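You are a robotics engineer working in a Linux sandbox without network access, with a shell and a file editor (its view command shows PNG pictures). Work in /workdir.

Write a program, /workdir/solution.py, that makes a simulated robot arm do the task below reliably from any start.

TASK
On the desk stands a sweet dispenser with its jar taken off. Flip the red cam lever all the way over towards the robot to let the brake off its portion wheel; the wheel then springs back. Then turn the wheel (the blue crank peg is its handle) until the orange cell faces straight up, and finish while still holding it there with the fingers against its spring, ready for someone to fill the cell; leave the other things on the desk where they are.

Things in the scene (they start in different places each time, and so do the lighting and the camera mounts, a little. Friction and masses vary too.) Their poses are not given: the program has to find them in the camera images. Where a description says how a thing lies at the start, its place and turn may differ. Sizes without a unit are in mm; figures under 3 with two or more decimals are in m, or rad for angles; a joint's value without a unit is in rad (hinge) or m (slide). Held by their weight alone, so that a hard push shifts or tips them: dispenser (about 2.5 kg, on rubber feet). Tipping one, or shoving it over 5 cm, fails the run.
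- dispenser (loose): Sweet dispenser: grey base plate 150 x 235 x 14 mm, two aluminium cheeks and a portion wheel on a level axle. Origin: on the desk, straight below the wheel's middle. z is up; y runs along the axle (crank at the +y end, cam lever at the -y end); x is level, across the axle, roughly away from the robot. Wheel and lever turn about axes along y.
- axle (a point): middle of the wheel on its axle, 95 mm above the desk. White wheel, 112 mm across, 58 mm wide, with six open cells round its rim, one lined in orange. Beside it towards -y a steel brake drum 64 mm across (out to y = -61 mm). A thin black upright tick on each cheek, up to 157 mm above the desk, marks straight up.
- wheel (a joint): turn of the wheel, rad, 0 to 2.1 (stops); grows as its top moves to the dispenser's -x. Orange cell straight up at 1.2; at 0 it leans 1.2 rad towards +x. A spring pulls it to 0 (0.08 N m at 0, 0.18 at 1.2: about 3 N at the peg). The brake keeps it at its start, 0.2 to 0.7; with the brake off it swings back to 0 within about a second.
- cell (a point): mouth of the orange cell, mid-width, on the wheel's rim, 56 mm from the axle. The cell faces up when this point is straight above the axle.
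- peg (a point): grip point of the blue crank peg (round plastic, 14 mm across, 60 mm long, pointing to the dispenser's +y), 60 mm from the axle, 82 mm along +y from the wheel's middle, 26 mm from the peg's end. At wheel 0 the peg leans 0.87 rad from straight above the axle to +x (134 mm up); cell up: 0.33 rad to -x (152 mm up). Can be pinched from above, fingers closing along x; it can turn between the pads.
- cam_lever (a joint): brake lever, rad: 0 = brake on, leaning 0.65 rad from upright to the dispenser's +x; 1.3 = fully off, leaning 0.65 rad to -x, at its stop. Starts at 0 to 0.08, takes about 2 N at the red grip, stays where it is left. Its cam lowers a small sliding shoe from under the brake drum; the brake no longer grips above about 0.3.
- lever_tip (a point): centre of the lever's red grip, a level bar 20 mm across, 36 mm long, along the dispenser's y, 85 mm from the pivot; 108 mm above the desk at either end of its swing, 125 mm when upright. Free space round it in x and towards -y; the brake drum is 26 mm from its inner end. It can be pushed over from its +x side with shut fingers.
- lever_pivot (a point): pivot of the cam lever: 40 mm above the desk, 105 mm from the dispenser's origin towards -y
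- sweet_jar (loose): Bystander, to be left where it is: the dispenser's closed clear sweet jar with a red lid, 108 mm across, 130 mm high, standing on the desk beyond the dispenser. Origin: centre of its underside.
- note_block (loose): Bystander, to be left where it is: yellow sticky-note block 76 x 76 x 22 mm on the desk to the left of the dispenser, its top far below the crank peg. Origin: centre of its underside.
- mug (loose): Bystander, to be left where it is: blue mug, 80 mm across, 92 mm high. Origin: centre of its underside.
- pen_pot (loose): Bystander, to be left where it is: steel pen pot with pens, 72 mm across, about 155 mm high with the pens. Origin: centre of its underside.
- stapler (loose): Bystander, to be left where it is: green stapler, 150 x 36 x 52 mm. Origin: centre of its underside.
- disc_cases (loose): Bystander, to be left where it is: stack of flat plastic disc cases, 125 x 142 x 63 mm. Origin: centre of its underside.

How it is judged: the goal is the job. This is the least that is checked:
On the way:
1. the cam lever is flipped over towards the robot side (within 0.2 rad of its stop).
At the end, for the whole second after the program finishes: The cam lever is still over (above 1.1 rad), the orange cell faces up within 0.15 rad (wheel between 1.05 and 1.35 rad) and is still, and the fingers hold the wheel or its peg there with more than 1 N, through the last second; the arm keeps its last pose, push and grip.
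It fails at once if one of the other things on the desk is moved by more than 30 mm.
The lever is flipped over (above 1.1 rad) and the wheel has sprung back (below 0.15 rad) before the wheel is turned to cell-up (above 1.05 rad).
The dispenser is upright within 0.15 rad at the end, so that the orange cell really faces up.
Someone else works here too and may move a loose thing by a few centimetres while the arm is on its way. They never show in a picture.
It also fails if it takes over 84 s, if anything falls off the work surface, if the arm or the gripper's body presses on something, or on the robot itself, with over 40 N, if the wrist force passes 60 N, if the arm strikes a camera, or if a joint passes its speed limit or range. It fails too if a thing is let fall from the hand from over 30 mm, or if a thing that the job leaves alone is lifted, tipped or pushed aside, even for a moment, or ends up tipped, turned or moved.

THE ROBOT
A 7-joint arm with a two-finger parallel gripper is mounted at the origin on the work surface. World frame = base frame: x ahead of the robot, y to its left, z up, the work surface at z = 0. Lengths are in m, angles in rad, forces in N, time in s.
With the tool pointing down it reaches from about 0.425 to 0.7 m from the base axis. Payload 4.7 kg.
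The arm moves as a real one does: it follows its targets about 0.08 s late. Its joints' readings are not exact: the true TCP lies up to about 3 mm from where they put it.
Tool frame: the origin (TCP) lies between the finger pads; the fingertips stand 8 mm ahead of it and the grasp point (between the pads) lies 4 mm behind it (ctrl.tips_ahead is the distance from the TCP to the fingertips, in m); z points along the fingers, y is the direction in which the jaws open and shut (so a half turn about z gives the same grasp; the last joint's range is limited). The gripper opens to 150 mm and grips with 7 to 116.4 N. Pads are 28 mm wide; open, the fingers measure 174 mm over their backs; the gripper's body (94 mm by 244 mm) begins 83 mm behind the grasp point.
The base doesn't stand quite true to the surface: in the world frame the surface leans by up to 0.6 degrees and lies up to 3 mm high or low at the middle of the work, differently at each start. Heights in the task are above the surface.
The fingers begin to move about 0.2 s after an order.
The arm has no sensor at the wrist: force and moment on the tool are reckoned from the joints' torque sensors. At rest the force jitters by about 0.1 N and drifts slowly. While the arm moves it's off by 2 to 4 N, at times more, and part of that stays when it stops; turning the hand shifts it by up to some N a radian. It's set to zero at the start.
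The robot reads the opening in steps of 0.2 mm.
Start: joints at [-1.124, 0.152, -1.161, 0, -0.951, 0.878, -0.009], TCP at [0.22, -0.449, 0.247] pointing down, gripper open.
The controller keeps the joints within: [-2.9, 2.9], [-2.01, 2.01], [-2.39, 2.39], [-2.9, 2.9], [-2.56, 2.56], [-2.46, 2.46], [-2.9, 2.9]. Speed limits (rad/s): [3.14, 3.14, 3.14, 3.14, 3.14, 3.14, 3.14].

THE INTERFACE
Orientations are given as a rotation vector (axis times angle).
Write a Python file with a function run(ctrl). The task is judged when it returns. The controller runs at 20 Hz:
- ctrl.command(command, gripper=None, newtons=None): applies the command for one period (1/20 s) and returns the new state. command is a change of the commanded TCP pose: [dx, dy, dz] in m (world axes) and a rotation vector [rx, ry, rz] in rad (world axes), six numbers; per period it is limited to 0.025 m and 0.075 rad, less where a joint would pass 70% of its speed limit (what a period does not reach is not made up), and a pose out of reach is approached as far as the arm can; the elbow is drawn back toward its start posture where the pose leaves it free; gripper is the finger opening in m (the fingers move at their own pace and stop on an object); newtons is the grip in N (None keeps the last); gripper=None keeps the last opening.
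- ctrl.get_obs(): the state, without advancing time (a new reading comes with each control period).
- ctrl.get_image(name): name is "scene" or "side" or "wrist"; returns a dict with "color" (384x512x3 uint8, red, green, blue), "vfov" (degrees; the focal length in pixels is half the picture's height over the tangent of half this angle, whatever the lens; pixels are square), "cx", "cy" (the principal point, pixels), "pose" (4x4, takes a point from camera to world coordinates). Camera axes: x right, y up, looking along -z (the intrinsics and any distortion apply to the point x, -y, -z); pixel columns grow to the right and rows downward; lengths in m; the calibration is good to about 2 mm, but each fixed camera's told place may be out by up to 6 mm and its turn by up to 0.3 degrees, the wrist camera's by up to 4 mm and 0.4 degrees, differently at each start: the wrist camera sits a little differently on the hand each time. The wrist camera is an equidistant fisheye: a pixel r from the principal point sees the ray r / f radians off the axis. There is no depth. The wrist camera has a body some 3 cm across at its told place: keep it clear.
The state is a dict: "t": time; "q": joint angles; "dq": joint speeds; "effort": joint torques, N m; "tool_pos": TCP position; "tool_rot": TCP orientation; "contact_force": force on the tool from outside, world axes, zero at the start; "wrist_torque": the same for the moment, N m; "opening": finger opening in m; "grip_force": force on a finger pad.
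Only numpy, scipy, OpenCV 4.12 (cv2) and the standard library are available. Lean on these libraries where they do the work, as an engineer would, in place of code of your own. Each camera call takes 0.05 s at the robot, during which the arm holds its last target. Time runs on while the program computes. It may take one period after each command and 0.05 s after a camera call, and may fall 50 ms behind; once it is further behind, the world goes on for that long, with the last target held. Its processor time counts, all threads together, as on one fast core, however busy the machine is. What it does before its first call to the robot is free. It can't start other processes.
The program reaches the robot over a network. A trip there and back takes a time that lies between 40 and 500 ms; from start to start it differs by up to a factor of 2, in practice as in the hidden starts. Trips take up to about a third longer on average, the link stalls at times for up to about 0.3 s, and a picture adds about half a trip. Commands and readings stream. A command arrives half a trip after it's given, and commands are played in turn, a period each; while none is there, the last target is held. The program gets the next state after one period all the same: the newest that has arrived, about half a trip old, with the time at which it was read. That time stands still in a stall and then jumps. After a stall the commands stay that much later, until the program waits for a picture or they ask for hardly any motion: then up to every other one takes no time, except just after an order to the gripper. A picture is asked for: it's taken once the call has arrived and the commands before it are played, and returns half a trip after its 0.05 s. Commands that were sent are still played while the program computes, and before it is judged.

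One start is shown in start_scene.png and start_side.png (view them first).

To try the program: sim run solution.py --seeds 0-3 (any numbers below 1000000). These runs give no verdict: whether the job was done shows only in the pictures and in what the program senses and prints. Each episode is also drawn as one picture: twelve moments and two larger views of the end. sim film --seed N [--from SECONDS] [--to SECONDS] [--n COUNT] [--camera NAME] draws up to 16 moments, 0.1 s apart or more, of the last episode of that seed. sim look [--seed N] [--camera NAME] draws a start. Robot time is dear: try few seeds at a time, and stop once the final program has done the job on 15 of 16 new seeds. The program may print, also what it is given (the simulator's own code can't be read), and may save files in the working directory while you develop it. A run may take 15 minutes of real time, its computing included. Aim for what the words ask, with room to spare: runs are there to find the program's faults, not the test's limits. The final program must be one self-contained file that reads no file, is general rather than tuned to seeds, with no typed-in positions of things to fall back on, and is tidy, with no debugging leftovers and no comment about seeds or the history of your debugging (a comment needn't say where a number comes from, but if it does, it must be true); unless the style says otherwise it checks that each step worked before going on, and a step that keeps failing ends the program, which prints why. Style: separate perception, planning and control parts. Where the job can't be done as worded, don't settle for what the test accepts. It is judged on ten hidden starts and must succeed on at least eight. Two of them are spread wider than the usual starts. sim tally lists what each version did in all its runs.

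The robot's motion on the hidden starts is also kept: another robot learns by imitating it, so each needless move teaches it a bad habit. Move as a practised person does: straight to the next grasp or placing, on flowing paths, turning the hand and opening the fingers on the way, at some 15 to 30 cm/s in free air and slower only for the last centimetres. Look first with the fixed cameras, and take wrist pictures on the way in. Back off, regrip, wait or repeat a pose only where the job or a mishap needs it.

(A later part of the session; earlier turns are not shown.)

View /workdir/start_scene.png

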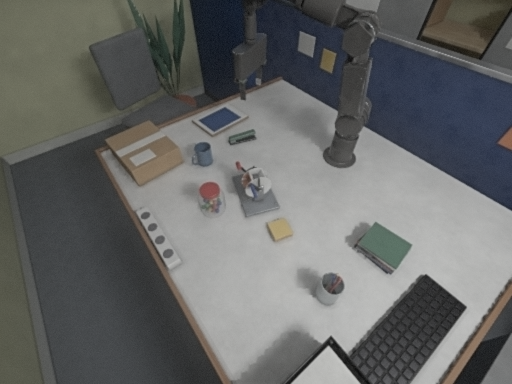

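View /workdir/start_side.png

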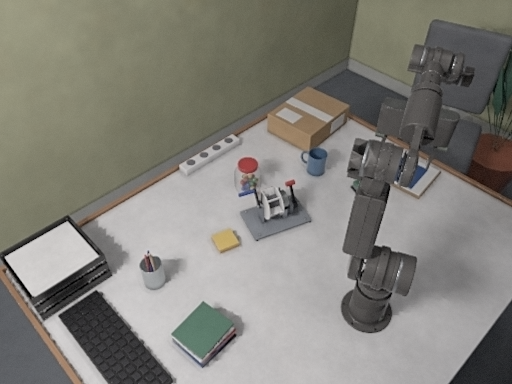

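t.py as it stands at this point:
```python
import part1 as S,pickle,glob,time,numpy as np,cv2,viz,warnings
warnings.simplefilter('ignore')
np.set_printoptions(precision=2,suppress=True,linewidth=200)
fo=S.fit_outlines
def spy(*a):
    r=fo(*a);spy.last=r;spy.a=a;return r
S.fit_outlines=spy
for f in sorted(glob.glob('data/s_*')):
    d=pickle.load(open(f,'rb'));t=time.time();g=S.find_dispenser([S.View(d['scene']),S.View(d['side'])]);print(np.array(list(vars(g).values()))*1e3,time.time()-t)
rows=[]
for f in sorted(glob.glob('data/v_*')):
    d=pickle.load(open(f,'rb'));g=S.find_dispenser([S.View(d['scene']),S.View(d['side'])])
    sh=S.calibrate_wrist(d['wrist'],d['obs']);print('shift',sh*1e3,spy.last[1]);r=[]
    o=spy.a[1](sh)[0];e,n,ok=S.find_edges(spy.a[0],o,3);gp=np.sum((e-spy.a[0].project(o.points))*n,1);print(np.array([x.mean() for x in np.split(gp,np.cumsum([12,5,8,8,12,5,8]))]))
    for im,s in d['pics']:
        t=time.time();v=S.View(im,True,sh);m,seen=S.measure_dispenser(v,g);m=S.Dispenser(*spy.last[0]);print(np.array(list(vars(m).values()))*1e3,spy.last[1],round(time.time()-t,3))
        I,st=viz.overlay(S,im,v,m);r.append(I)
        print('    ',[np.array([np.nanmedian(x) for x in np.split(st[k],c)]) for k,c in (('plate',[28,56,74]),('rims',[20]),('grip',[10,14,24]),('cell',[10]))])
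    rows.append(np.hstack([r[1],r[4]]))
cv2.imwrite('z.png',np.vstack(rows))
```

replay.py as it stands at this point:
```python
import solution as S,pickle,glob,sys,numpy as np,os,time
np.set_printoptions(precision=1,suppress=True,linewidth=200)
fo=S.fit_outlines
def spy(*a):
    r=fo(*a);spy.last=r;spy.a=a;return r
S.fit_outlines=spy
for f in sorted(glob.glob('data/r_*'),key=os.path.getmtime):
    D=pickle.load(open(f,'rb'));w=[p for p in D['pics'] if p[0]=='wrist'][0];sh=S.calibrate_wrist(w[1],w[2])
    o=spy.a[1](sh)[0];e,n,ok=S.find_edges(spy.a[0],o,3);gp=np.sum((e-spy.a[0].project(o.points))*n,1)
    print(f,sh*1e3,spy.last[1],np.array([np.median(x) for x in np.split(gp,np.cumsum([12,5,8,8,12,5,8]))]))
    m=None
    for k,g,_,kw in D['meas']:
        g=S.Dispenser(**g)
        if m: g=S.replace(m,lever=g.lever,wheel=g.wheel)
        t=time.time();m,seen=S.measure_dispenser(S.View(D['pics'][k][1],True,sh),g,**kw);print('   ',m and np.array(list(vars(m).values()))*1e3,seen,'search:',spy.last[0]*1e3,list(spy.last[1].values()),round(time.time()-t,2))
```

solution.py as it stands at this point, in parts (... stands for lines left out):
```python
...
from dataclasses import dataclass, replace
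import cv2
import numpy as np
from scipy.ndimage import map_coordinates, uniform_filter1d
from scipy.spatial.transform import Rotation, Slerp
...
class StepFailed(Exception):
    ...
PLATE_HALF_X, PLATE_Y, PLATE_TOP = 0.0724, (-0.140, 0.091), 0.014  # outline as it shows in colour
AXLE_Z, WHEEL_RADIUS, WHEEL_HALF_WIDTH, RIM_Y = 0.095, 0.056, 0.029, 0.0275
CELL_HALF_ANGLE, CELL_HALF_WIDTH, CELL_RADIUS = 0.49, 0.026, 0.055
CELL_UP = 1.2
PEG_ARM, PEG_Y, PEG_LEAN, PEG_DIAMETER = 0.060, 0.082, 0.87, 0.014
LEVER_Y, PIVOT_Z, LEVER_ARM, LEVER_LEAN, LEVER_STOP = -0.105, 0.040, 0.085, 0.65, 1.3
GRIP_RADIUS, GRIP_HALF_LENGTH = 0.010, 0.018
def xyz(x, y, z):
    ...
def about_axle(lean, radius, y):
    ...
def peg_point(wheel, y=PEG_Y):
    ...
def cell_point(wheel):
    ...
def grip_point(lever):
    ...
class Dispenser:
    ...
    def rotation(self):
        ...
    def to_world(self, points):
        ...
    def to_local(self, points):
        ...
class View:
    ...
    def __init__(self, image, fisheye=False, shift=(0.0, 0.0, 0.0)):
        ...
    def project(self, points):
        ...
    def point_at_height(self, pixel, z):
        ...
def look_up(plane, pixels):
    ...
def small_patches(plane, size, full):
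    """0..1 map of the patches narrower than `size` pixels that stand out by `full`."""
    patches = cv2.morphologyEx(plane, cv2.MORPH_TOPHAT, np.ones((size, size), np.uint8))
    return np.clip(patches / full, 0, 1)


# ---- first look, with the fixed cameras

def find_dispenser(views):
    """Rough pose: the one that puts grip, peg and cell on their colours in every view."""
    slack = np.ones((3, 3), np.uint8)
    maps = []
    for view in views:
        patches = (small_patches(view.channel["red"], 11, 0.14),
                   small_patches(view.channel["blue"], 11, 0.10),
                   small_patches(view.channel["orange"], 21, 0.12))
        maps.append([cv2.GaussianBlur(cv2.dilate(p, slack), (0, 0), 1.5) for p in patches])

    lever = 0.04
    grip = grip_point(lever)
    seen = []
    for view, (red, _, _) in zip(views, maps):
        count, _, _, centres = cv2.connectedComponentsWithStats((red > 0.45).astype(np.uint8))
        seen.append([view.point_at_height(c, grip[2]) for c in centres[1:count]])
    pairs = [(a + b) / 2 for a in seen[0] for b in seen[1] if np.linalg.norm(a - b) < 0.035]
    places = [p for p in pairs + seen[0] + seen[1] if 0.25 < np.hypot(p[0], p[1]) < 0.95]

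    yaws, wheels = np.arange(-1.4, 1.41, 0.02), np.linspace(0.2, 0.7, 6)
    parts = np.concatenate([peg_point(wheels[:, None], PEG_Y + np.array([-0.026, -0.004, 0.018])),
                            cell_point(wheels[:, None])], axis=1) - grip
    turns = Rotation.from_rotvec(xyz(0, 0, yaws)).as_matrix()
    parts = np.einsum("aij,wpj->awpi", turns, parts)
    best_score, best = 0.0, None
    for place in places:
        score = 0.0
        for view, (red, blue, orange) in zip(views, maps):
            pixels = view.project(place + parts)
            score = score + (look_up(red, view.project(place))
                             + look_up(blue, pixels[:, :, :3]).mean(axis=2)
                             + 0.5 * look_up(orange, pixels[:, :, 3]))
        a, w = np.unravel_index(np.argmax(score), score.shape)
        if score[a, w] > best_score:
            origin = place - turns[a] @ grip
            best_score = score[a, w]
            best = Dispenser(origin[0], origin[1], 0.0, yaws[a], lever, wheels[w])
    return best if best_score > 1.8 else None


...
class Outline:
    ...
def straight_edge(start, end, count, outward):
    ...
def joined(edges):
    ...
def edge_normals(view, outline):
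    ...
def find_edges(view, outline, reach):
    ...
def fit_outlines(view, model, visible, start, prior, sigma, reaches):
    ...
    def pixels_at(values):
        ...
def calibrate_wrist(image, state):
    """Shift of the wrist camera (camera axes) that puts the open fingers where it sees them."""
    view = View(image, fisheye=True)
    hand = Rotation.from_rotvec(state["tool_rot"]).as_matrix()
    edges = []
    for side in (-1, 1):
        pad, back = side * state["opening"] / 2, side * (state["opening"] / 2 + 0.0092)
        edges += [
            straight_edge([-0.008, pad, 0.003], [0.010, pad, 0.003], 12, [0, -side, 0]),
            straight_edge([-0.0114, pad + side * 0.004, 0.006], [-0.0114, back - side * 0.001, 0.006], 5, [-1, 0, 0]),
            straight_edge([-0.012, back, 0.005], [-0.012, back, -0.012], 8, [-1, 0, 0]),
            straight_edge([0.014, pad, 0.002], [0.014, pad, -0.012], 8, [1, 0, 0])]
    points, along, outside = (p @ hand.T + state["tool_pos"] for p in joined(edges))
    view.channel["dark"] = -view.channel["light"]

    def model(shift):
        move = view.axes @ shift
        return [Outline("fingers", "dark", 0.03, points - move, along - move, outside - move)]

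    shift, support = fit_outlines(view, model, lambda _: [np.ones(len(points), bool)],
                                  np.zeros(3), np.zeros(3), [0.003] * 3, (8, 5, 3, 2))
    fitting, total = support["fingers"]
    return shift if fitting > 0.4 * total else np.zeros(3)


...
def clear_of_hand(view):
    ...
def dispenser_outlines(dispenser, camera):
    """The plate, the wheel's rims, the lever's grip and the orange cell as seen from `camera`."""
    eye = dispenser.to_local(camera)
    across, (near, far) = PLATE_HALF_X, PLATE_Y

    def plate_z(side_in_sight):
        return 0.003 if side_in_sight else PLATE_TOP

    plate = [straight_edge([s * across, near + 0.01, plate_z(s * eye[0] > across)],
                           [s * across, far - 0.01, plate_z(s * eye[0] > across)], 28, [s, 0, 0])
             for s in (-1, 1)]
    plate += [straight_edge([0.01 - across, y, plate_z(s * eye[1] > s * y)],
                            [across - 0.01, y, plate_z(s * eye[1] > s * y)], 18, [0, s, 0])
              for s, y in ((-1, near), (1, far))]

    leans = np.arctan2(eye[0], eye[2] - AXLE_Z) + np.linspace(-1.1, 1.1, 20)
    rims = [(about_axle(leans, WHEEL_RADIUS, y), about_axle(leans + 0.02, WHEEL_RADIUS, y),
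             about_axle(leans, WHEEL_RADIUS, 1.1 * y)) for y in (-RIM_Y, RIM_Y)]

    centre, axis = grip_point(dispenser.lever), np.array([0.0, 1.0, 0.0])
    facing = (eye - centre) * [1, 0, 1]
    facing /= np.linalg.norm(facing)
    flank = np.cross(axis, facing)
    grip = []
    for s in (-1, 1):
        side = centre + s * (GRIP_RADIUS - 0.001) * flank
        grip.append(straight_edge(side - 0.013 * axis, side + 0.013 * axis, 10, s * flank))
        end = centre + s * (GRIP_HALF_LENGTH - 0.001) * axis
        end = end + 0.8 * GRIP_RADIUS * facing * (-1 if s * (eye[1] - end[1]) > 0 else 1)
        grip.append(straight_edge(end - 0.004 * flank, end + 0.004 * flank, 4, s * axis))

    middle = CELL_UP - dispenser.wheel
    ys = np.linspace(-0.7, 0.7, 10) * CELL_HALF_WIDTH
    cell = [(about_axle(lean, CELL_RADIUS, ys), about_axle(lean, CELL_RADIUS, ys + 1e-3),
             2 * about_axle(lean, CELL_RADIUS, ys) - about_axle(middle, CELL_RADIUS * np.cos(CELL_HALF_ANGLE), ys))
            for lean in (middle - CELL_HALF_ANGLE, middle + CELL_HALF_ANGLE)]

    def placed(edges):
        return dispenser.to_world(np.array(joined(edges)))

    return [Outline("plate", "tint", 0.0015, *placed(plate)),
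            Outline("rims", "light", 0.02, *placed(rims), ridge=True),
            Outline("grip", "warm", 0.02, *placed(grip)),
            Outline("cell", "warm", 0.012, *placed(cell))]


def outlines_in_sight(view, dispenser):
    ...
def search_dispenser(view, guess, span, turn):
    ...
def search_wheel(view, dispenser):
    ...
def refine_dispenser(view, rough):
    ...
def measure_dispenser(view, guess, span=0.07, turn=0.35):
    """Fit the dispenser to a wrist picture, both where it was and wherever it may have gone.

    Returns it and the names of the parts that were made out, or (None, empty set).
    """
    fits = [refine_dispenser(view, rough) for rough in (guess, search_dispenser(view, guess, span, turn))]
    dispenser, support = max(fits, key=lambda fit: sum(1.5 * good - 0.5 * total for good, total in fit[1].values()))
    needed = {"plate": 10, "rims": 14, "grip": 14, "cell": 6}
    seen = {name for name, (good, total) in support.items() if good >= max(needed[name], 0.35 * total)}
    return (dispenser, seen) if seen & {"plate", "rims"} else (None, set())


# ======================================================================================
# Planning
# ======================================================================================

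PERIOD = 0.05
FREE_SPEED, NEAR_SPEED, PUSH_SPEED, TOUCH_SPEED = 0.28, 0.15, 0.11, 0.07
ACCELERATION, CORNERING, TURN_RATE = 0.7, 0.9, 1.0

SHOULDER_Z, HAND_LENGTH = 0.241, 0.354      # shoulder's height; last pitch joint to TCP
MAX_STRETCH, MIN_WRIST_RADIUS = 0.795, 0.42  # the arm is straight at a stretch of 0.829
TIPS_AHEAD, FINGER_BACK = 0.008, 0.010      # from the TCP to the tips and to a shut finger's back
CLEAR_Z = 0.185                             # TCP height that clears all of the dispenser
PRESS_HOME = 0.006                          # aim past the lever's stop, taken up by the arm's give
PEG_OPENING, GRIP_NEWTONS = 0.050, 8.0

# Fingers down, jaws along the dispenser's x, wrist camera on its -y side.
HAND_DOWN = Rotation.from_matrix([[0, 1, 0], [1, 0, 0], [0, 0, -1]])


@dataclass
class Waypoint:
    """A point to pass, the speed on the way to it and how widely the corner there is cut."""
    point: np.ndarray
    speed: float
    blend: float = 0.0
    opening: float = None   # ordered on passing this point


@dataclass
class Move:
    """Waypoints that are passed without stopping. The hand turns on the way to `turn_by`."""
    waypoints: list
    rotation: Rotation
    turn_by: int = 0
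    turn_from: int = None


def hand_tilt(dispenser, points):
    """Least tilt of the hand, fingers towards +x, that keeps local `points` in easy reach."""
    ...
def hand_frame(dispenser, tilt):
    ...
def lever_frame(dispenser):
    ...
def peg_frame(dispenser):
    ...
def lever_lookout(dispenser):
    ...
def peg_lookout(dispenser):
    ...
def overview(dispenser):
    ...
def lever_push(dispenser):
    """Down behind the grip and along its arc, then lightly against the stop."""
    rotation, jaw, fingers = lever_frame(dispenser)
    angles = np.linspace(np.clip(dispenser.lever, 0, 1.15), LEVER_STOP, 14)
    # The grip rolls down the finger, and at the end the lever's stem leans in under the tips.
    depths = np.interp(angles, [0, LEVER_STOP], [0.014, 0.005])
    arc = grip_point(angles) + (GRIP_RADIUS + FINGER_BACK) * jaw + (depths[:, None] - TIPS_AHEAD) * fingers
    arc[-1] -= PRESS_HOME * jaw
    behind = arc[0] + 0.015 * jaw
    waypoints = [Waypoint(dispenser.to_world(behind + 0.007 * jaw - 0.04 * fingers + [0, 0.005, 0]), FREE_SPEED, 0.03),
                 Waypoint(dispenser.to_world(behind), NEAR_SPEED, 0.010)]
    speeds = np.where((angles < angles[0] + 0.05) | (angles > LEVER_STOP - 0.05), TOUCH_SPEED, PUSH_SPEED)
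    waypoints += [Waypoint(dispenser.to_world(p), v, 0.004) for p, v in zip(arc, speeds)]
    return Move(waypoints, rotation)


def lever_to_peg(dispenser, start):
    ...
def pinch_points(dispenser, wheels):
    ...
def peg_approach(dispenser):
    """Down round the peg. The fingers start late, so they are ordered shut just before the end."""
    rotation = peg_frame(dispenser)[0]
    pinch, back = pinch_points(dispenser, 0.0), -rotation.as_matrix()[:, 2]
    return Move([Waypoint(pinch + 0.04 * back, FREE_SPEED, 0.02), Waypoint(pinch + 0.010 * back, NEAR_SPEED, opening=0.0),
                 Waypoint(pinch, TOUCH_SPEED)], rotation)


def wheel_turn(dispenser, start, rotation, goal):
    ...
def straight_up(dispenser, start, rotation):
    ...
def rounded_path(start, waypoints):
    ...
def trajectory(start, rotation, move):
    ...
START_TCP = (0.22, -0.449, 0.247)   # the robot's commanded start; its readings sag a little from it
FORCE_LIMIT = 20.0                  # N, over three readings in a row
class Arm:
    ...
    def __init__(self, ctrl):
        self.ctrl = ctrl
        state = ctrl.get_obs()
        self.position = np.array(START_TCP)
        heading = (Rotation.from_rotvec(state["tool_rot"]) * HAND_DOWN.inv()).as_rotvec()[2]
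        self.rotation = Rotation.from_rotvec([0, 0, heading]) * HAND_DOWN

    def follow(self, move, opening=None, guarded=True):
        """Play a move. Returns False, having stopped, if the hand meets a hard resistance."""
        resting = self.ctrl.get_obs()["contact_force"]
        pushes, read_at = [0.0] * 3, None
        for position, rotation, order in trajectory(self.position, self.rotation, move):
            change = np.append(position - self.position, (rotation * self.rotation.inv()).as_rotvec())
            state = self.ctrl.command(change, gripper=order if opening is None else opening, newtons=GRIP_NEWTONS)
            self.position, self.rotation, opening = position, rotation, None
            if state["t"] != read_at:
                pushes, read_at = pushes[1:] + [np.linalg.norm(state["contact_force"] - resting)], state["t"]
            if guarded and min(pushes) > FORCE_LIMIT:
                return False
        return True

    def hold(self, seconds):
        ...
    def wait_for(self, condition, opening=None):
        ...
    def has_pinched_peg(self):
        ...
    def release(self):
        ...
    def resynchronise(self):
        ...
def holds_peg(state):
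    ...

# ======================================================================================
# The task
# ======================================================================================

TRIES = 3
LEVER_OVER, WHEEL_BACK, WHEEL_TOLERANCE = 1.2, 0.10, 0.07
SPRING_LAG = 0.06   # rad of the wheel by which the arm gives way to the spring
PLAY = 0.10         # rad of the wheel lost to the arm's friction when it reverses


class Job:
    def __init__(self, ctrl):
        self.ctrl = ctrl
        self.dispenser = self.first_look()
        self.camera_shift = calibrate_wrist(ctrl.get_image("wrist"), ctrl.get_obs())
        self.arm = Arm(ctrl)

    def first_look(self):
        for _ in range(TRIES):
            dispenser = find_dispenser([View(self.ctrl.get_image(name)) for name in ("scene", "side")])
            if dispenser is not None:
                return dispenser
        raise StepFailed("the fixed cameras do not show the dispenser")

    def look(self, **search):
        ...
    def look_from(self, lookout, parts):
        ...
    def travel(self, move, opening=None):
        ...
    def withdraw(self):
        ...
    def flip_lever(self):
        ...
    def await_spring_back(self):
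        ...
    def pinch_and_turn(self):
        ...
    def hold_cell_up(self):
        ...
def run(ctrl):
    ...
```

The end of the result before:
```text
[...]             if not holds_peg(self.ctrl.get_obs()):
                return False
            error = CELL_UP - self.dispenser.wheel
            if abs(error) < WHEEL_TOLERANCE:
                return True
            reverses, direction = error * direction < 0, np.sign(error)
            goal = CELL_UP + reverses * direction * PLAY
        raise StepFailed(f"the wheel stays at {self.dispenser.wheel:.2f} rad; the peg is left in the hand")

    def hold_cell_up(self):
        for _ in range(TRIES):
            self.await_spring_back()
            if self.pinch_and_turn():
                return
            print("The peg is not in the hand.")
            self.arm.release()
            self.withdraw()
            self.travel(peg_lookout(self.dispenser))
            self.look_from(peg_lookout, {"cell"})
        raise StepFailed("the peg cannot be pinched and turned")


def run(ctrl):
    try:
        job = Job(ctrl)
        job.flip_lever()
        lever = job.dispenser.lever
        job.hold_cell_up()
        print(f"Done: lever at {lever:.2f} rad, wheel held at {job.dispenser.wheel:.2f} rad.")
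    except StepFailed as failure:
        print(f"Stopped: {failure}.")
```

```bash
cd /workdir; python3 - <<'E'
s=open('solution.py').read()
def r(a,b):
    global s
    assert a in s,a
    s=s.replace(a,b)
r("SPRING_LAG = 0.06 ","SPRING_LAG = 0.07 ")
r('''    waypoints = [Waypoint(dispenser.to_world(behind + 0.007 * jaw - 0.04 * fingers + [0, 0.005, 0]), FREE_SPEED, 0.03),
''','''    above = behind + 0.007 * jaw - 0.04 * fingers + [0, 0.005, 0]
    waypoints = [Waypoint(dispenser.to_world(above), FREE_SPEED, 0.03),
''')
r("FREE_SPEED, 0.02), Waypoint(pinch + 0.010","FREE_SPEED, 0.02),\n                 Waypoint(pinch + 0.010")
r('''    """Waypoints that are passed without stopping. The hand turns on the way to `turn_by`."""''','''    """Waypoints that are passed without stopping.

    The hand turns to `rotation` between waypoint `turn_from` (None: the start) and `turn_by`.
    """''')
a=s.index("        pad, back = side");b=s.index("    points, along, outside = (p @ hand.T")
s=s[:a]+'''        pad = side * state["opening"] / 2
        rim, back = pad + side * 0.004, pad + side * 0.0092
        # In the tool's frame: the pad's end, the fingertip, the finger's near side, the pad's far side.
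        edges += [straight_edge([-0.008, pad, 0.003], [0.010, pad, 0.003], 12, [0, -side, 0]),
                  straight_edge([-0.0114, rim, 0.006], [-0.0114, back - side * 0.001, 0.006], 5, [-1, 0, 0]),
                  straight_edge([-0.012, back, 0.005], [-0.012, back, -0.012], 8, [-1, 0, 0]),
                  straight_edge([0.014, pad, 0.002], [0.014, pad, -0.012], 8, [1, 0, 0])]
'''+s[b:]
r('''    cell = [(about_axle(lean, CELL_RADIUS, ys), about_axle(lean, CELL_RADIUS, ys + 1e-3),
             2 * about_axle(lean, CELL_RADIUS, ys) - about_axle(middle, CELL_RADIUS * np.cos(CELL_HALF_ANGLE), ys))
            for lean in (middle - CELL_HALF_ANGLE, middle + CELL_HALF_ANGLE)]
''','''    mouth = cell_point(dispenser.wheel) + ys[:, None] * axis
    lips = [about_axle(middle + s * CELL_HALF_ANGLE, CELL_RADIUS, ys) for s in (-1, 1)]
    cell = [(lip, lip + 1e-3 * axis, 2 * lip - mouth) for lip in lips]
''')
r('''            state = self.ctrl.command(change, gripper=order if opening is None else opening, newtons=GRIP_NEWTONS)
''','''            order = order if opening is None else opening
            state = self.ctrl.command(change, gripper=order, newtons=GRIP_NEWTONS)
''')
r('''                pushes, read_at = pushes[1:] + [np.linalg.norm(state["contact_force"] - resting)], state["t"]
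''','''                read_at = state["t"]
                pushes = pushes[1:] + [np.linalg.norm(state["contact_force"] - resting)]
''')
r('''class Job:
''','''class Job:
    """The steps of the task, each checked before the next begins."""

''')
r('''        state = ctrl.get_obs()
        self.position = np.array(START_TCP)
        heading = (Rotation.from_rotvec(state["tool_rot"])''','''        self.position = np.array(START_TCP)
        heading = (Rotation.from_rotvec(ctrl.get_obs()["tool_rot"])''')
open('solution.py','w').write(s)
E
awk 'length>116{print FILENAME":"FNR": "length}' solution.py
cat > t.py <<'E'
import solution as S,pickle,glob,numpy as np,os,re
src=open('solution.py').read().replace("return best if best_score > 1.8 else None","return best,best_score");N={'__name__':'solution'};exec(src,N)
for f in sorted(glob.glob('data/r_*'),key=os.path.getmtime):
    D=pickle.load(open(f,'rb'));m=D['meas'][1][2];I=[p[1] for p in D['pics'][:2]];out=[]
    for blank in (None,0,1):
        V=[N['View'](dict(im,color=im['color']*0+150) if k==blank else im) for k,im in enumerate(I)]
        g,sc=N['find_dispenser'](V);out.append('%4.2f %3.0fmm %5.2f'%(sc,1e3*np.hypot(g.x-m['x'],g.y-m['y']),g.yaw-m['yaw']) if g else 'none')
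    print(' | '.join(out))
E
python3 t.py; OMP_NUM_THREADS=1 python3 replay.py | tail -3
```

```text
4.10  10mm -0.02 | 2.11   7mm -0.06 | 1.98  10mm -0.02
4.29   5mm  0.03 | 2.01   1mm -0.07 | 2.42  11mm -0.05
4.01   4mm -0.05 | 2.13   4mm -0.03 | 1.94 920mm -1.09
4.28   4mm -0.00 | 2.11   8mm  0.02 | 2.23  22mm -0.14
4.38   7mm -0.01 | 1.97   8mm -0.03 | 2.43  15mm -0.09
4.35  14mm -0.03 | 2.13  18mm -0.03 | 2.35 842mm -1.05
4.23   9mm -0.03 | 2.40   9mm  0.01 | 1.83   8mm  0.09
4.22   7mm -0.07 | 2.03   6mm -0.01 | 2.22   3mm -0.05
4.10  14mm  0.10 | 2.24   5mm -0.04 | 1.99  17mm  0.16
4.20  11mm  0.00 | 2.06  17mm  0.00 | 2.23 856mm -1.54
3.12   6mm -0.00 | 1.64   9mm -0.04 | 2.00 787mm -0.80
3.98   5mm -0.02 | 1.66   8mm -0.00 | 2.43  18mm -0.18
4.22   6mm -0.03 | 1.87   3mm  0.01 | 2.37  13mm -0.09
4.31   3mm -0.01 | 1.97   3mm -0.01 | 2.35  16mm -0.17
4.23   8mm -0.02 | 2.38  10mm -0.04 | 1.87   6mm  0.00
    [ 527.2   24.5    1.4  503.  1299.5 1288.6] {'cell', 'plate', 'rims'} search: [ 527.2   24.5    1.4  503.  1299.5 1288.6] [(26, 32), (34, 40), (6, 6), (20, 20)] 0.05
    [ 527.    24.4    1.7  505.3 1355.  1265.9] {'cell', 'plate', 'rims'} search: [ 527.    24.4    1.7  505.3 1355.  1265.9] [(22, 24), (35, 40), (4, 4), (20, 20)] 0.05
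    [ 527.2   24.5    1.9  501.2 1296.7 1194. ] {'cell', 'plate', 'rims'} search: [ 527.2   24.5    1.9  501.2 1296.7 1194. ] [(18, 20), (33, 40), (6, 6), (20, 20)] 0.05
```

```bash
cd /workdir; python3 - <<'E'
s=open('solution.py').read()
s=s.replace("    places = [p for p in pairs + seen[0] + seen[1] if 0.25 < np.hypot(p[0], p[1]) < 0.95]","    places = [p for p in pairs + seen[0] + seen[1]\n              if 0.3 < np.hypot(p[0], p[1]) < 0.9 and abs(p[1]) < p[0]]   # ahead of the robot, in reach")
s=s.replace("best_score > 1.8","best_score > 1.5")
open('solution.py','w').write(s)
E
sed -i 's/> 1.8/> 1.5/' t.py; python3 t.py; sim run solution.py --seeds 100-107
```

```text
4.10  10mm -0.02 | 2.11   7mm -0.06 | 1.98  10mm -0.02
4.29   5mm  0.03 | 2.01   1mm -0.07 | 2.42  11mm -0.05
4.01   4mm -0.05 | 2.13   4mm -0.03 | 1.91   4mm -0.01
4.28   4mm -0.00 | 2.11   8mm  0.02 | 2.23  22mm -0.14
4.38   7mm -0.01 | 1.97   8mm -0.03 | 2.43  15mm -0.09
4.35  14mm -0.03 | 2.13  18mm -0.03 | 2.31  16mm -0.07
4.23   9mm -0.03 | 2.40   9mm  0.01 | 1.83   8mm  0.09
4.22   7mm -0.07 | 2.03   6mm -0.01 | 2.22   3mm -0.05
4.10  14mm  0.10 | 2.24   5mm -0.04 | 1.99  17mm  0.16
4.20  11mm  0.00 | 2.06  17mm  0.00 | 2.22   7mm -0.02
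3.12   6mm -0.00 | 1.64   9mm -0.04 | 1.59  14mm -0.08
3.98   5mm -0.02 | 1.66   8mm -0.00 | 2.43  18mm -0.18
4.22   6mm -0.03 | 1.87   3mm  0.01 | 2.37  13mm -0.09
4.31   3mm -0.01 | 1.97   3mm -0.01 | 2.35  16mm -0.17
4.23   8mm -0.02 | 2.38  10mm -0.04 | 1.87   6mm  0.00
seed 100: ran (13.49 s, 0.16 s of it while the program computed)
  peaks (forces smoothed over 0.04 s; joint_speed as a share of its limit): {'wrist_N': 11.04, 'joint_speed': 0.3}
  printed:
    Done: lever at 1.30 rad, wheel held at 1.18 rad.
seed 101: ran (12.64 s, 0.16 s of it while the program computed)
  peaks (forces smoothed over 0.04 s; joint_speed as a share of its limit): {'wrist_N': 8.54, 'joint_speed': 0.31}
  printed:
    Done: lever at 1.32 rad, wheel held at 1.23 rad.
seed 102: ran (13.88 s, 0.17 s of it while the program computed)
  peaks (forces smoothed over 0.04 s; joint_speed as a share of its limit): {'wrist_N': 11.56, 'joint_speed': 0.32}
  printed:
    Done: lever at 1.30 rad, wheel held at 1.19 rad.
seed 103: ran (13.33 s, 0.15 s of it while the program computed)
  peaks (forces smoothed over 0.04 s; joint_speed as a share of its limit): {'wrist_N': 11.15, 'joint_speed': 0.24}
  printed:
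    Done: lever at 1.30 rad, wheel held at 1.17 rad.
seed 104: ran (12.72 s, 0.16 s of it while the program computed)
  peaks (forces smoothed over 0.04 s; joint_speed as a share of its limit): {'wrist_N': 11.77, 'joint_speed': 0.36}
  printed:
    Done: lever at 1.29 rad, wheel held at 1.13 rad.
seed 105: ran (12.85 s, 0.17 s of it while the program computed)
  peaks (forces smoothed over 0.04 s; joint_speed as a share of its limit): {'wrist_N': 10.41, 'joint_speed': 0.29}
  printed:
    Done: lever at 1.30 rad, wheel held at 1.14 rad.
seed 106: ran (12.59 s, 0.17 s of it while the program computed)
  peaks (forces smoothed over 0.04 s; joint_speed as a share of its limit): {'wrist_N': 10.39, 'joint_speed': 0.31}
  printed:
    Done: lever at 1.32 rad, wheel held at 1.21 rad.
seed 107: ran (13.01 s, 0.17 s of it while the program computed)
  peaks (forces smoothed over 0.04 s; joint_speed as a share of its limit): {'wrist_N': 9.57, 'joint_speed': 0.26}
  printed:
    Done: lever at 1.30 rad, wheel held at 1.18 rad.
seed 100 drawn, picture: /workdir/pics/film_29_100.png
seed 101 drawn, picture: /workdir/pics/film_29_101.png
seed 102 drawn, picture: /workdir/pics/film_29_102.png
seed 103 drawn, picture: /workdir/pics/film_29_103.png
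seed 104 drawn, picture: /workdir/pics/film_29_104.png
seed 105 drawn, picture: /workdir/pics/film_29_105.png
seed 106 drawn, picture: /workdir/pics/film_29_106.png
seed 107 drawn, picture: /workdir/pics/film_29_107.png
8 run
```

```bash
cd /workdir; sim run solution.py --seeds 108-115 | grep -v drawn; python3 - <<'E'
import cv2,glob,numpy as np
fs=sorted(glob.glob('pics/film_*_1[01][0-9].png'),key=lambda f:f[-7:]);print(len(fs))
T=[]
for f in fs:
    I=cv2.imread(f);t=np.hstack([I[690:930,190:390],I[830:1070,740:1010]]);cv2.putText(t,f[-7:-4],(3,15),0,.5,(0,0,255),1);T.append(t)
cv2.imwrite('z.png',np.vstack([np.hstack(T[i:i+4]) for i in range(0,16,4)]))
E
sim film --seed 104 --from 3.5 --to 12 --n 16 --camera side
```

View /workdir/z.png

```text
seed 108: ran (13.08 s, 0.17 s of it while the program computed)
  peaks (forces smoothed over 0.04 s; joint_speed as a share of its limit): {'wrist_N': 8.91, 'joint_speed': 0.3}
  printed:
    Done: lever at 1.32 rad, wheel held at 1.22 rad.
seed 109: ran (12.8 s, 0.15 s of it while the program computed)
  peaks (forces smoothed over 0.04 s; joint_speed as a share of its limit): {'wrist_N': 10.21, 'joint_speed': 0.3}
  printed:
    Done: lever at 1.31 rad, wheel held at 1.20 rad.
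seed 110: ran (12.55 s, 0.17 s of it while the program computed)
  peaks (forces smoothed over 0.04 s; joint_speed as a share of its limit): {'wrist_N': 10.2, 'joint_speed': 0.32}
  printed:
    Done: lever at 1.31 rad, wheel held at 1.17 rad.
seed 111: ran (13.5 s, 0.15 s of it while the program computed)
  peaks (forces smoothed over 0.04 s; joint_speed as a share of its limit): {'wrist_N': 9.31, 'joint_speed': 0.29}
  printed:
    Done: lever at 1.31 rad, wheel held at 1.21 rad.
seed 112: ran (12.67 s, 0.17 s of it while the program computed)
  peaks (forces smoothed over 0.04 s; joint_speed as a share of its limit): {'wrist_N': 8.75, 'joint_speed': 0.3}
  printed:
    Done: lever at 1.32 rad, wheel held at 1.22 rad.
seed 113: ran (12.22 s, 0.16 s of it while the program computed)
  peaks (forces smoothed over 0.04 s; joint_speed as a share of its limit): {'wrist_N': 12.27, 'joint_speed': 0.34}
  printed:
    Done: lever at 1.29 rad, wheel held at 1.14 rad.
seed 114: ran (11.92 s, 0.17 s of it while the program computed)
  peaks (forces smoothed over 0.04 s; joint_speed as a share of its limit): {'wrist_N': 9.94, 'joint_speed': 0.23}
  printed:
    Done: lever at 1.30 rad, wheel held at 1.16 rad.
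seed 115: ran (13.1 s, 0.14 s of it while the program computed)
  peaks (forces smoothed over 0.04 s; joint_speed as a share of its limit): {'wrist_N': 9.3, 'joint_speed': 0.22}
  printed:
    Done: lever at 1.29 rad, wheel held at 1.18 rad.
8 run
16
picture: /workdir/pics/part_0_104.png
```

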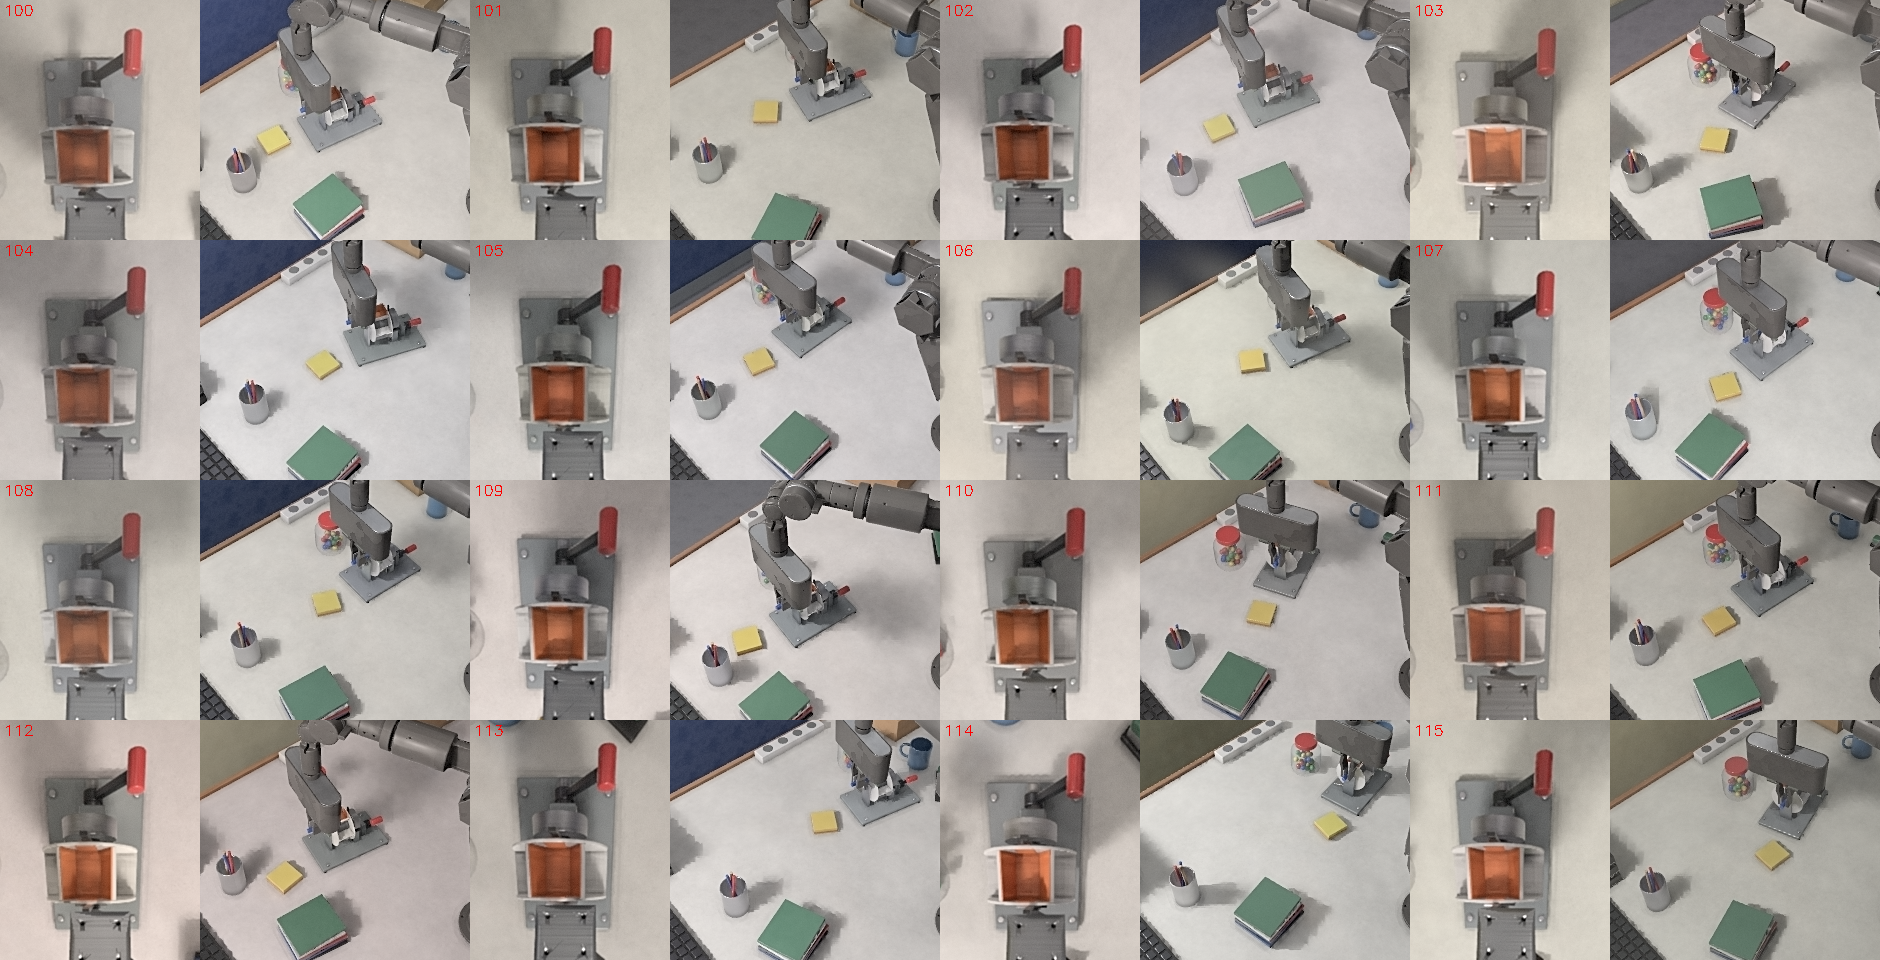

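```bash
cd /workdir; python3 - <<'E'
import cv2,glob,numpy as np
fs=sorted(glob.glob('pics/film_*_1[01][0-9].png'),key=lambda f:f[-7:]);T=[]
for f in fs:
    I=cv2.imread(f);a,b=I[30:210,50:270],I[480:660,950:1170];T.append(cv2.resize(np.clip(cv2.absdiff(a,b).astype(int)*3+a//4,0,255).astype(np.uint8),None,fx=2,fy=2))
cv2.imwrite('z.png',np.vstack([np.hstack(T[i:i+4]) for i in range(0,16,4)]))
E
sim tally; grep -n -i "seed\|debug\|open(" solution.py
```

View /workdir/z.png

View /workdir/pics/part_0_104.png

```text
version 1, probe0.py: 4 runs, on seeds 0-3; peak wrist force 4 N, highest fall 0 mm, largest shift of a thing to be left alone 0 mm
version 2, probe1.py: 2 runs, on seeds 0-1; peak wrist force 10 N, highest fall 0 mm, largest shift of a thing to be left alone 0 mm
version 3, dev.py: 2 runs, on seeds 0-1; peak wrist force 14 N, highest fall 0 mm, largest shift of a thing to be left alone 0 mm
version 4, dev.py: 4 runs, on seeds 2-5; peak wrist force 14 N, highest fall 0 mm, largest shift of a thing to be left alone 0 mm
version 5, dev.py: 6 runs, on seeds 6-11; peak wrist force 12 N, highest fall 0 mm, largest shift of a thing to be left alone 0 mm
version 6, fA.py: 1 runs, on seeds 12; peak wrist force 9 N, highest fall 0 mm, largest shift of a thing to be left alone 0 mm
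version 7, fB.py: 1 runs, on seeds 13; peak wrist force 21 N, highest fall 0 mm, largest shift of a thing to be left alone 0 mm
version 8, fC.py: 1 runs, on seeds 14; peak wrist force 10 N, highest fall 0 mm, largest shift of a thing to be left alone 0 mm
version 9, solution.py as it stands: 16 runs, on seeds 100-115; peak wrist force 12 N, highest fall 0 mm, largest shift of a thing to be left alone 0 mm
```

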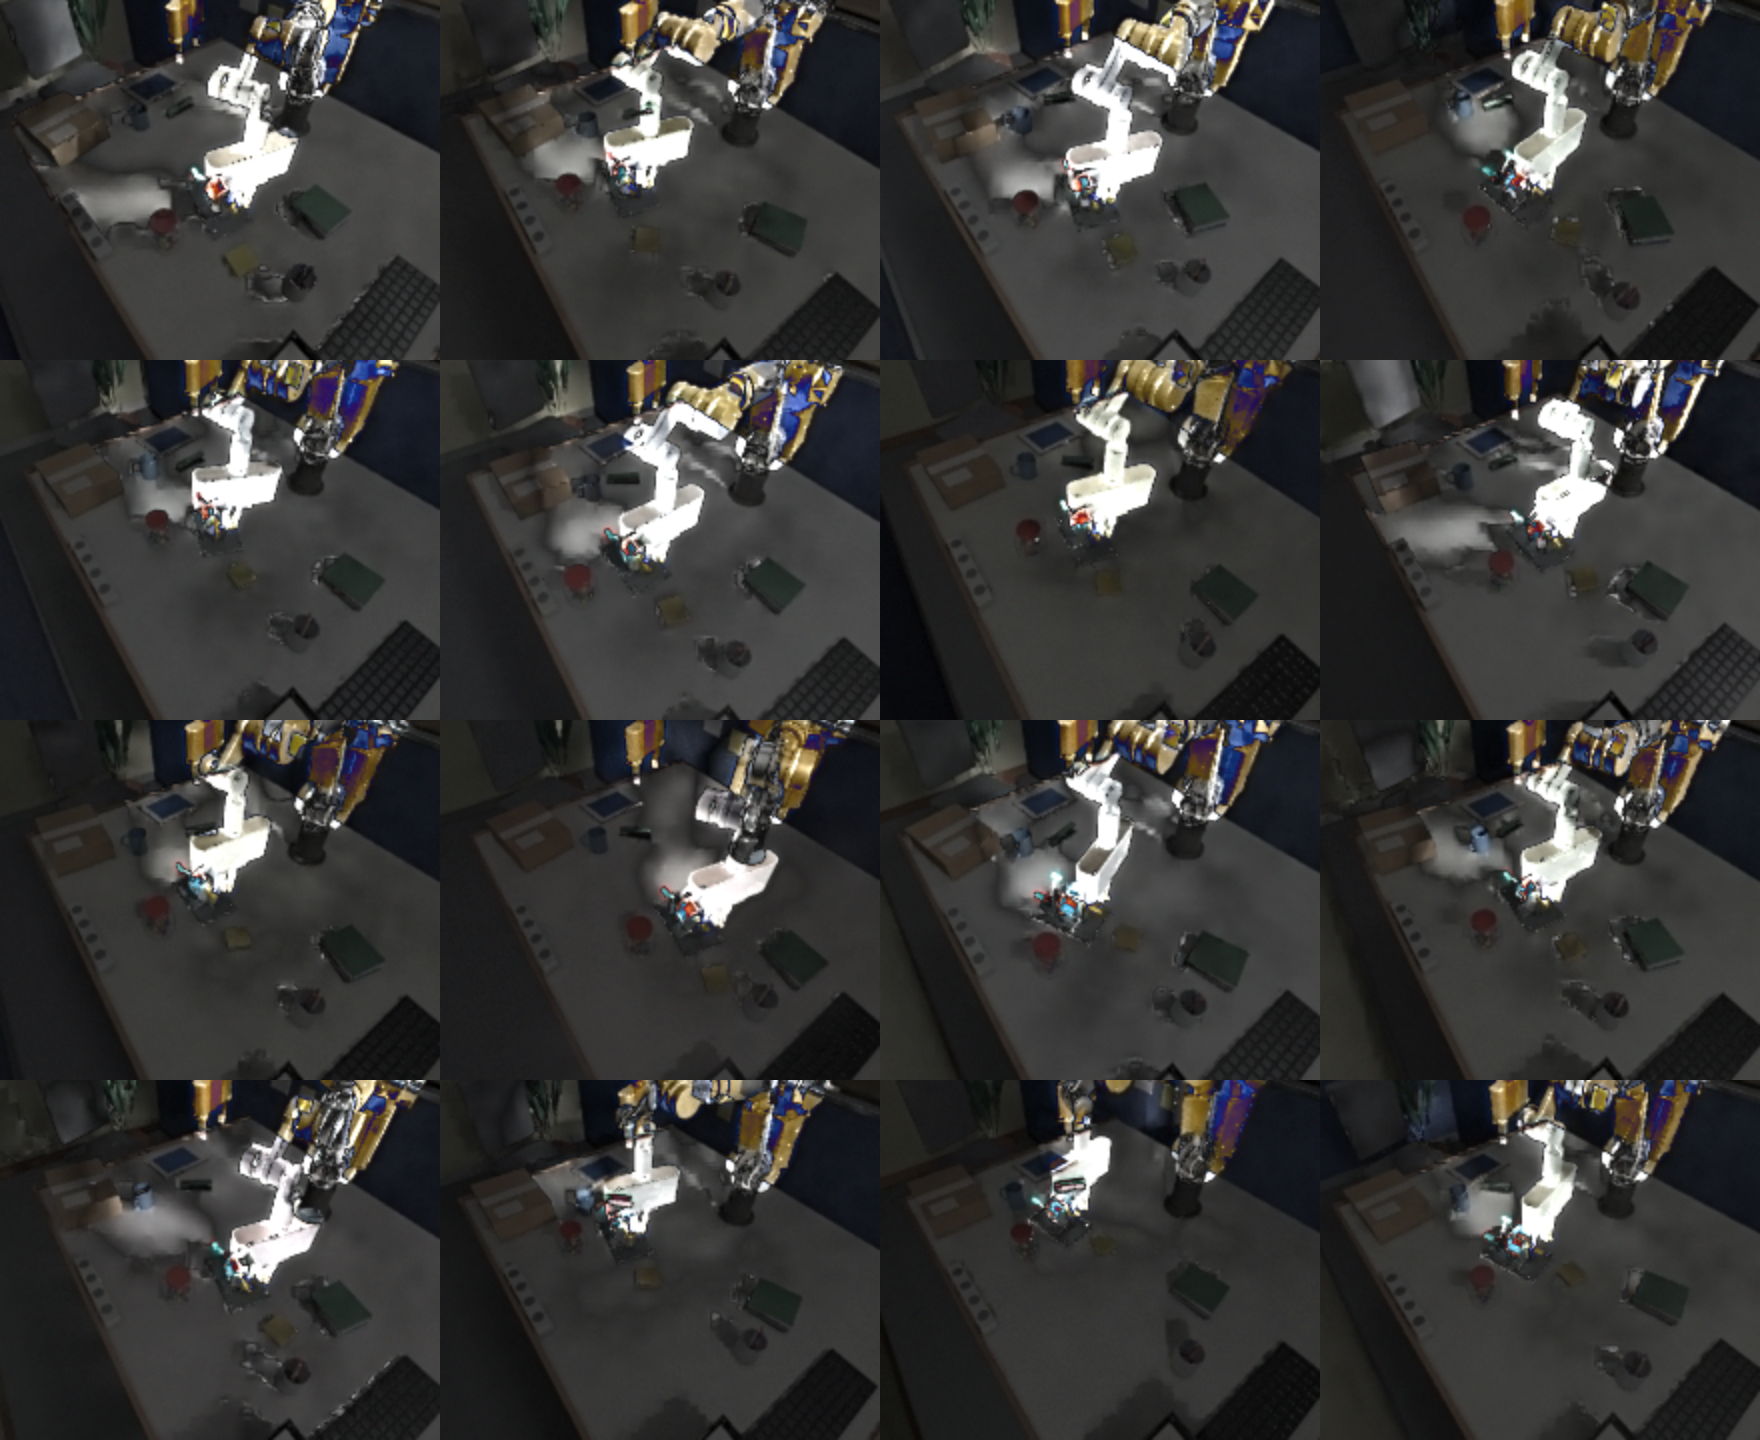

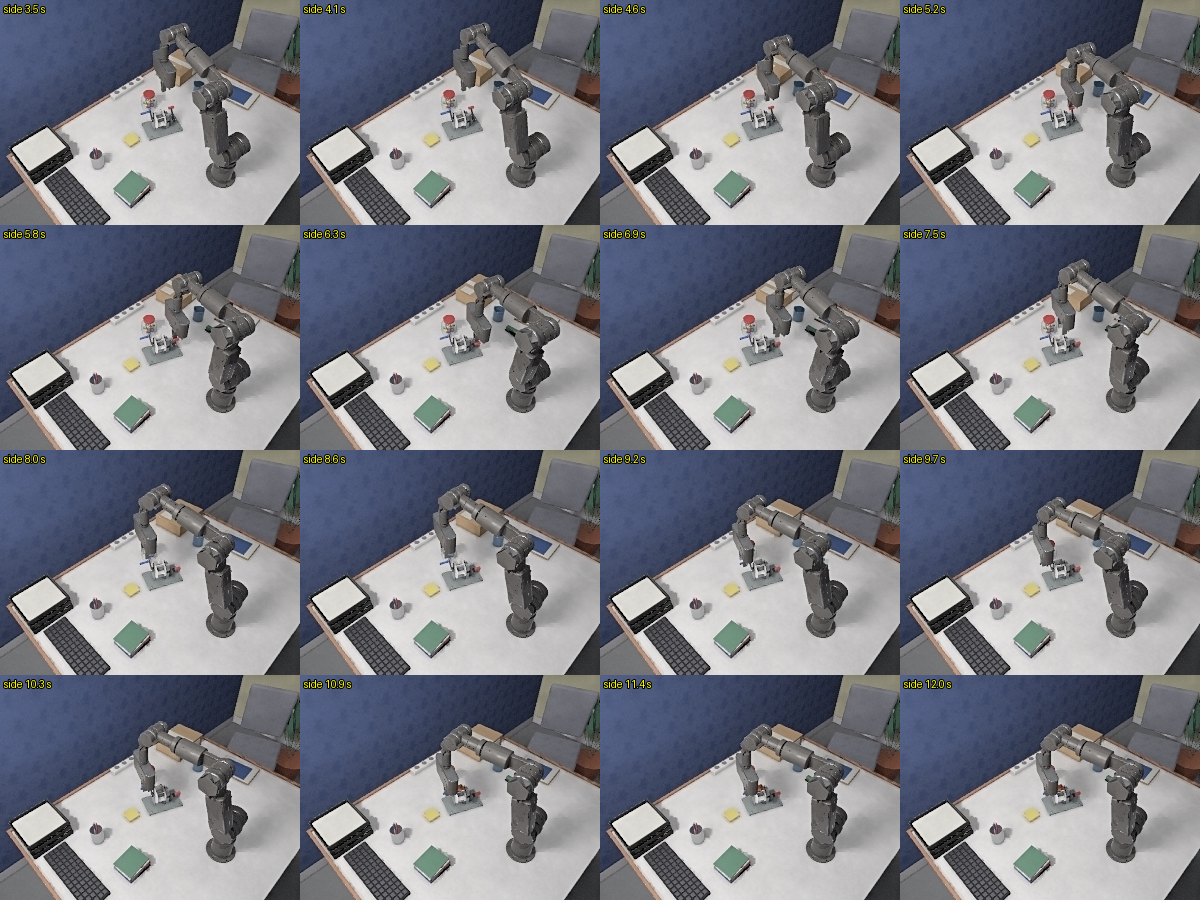

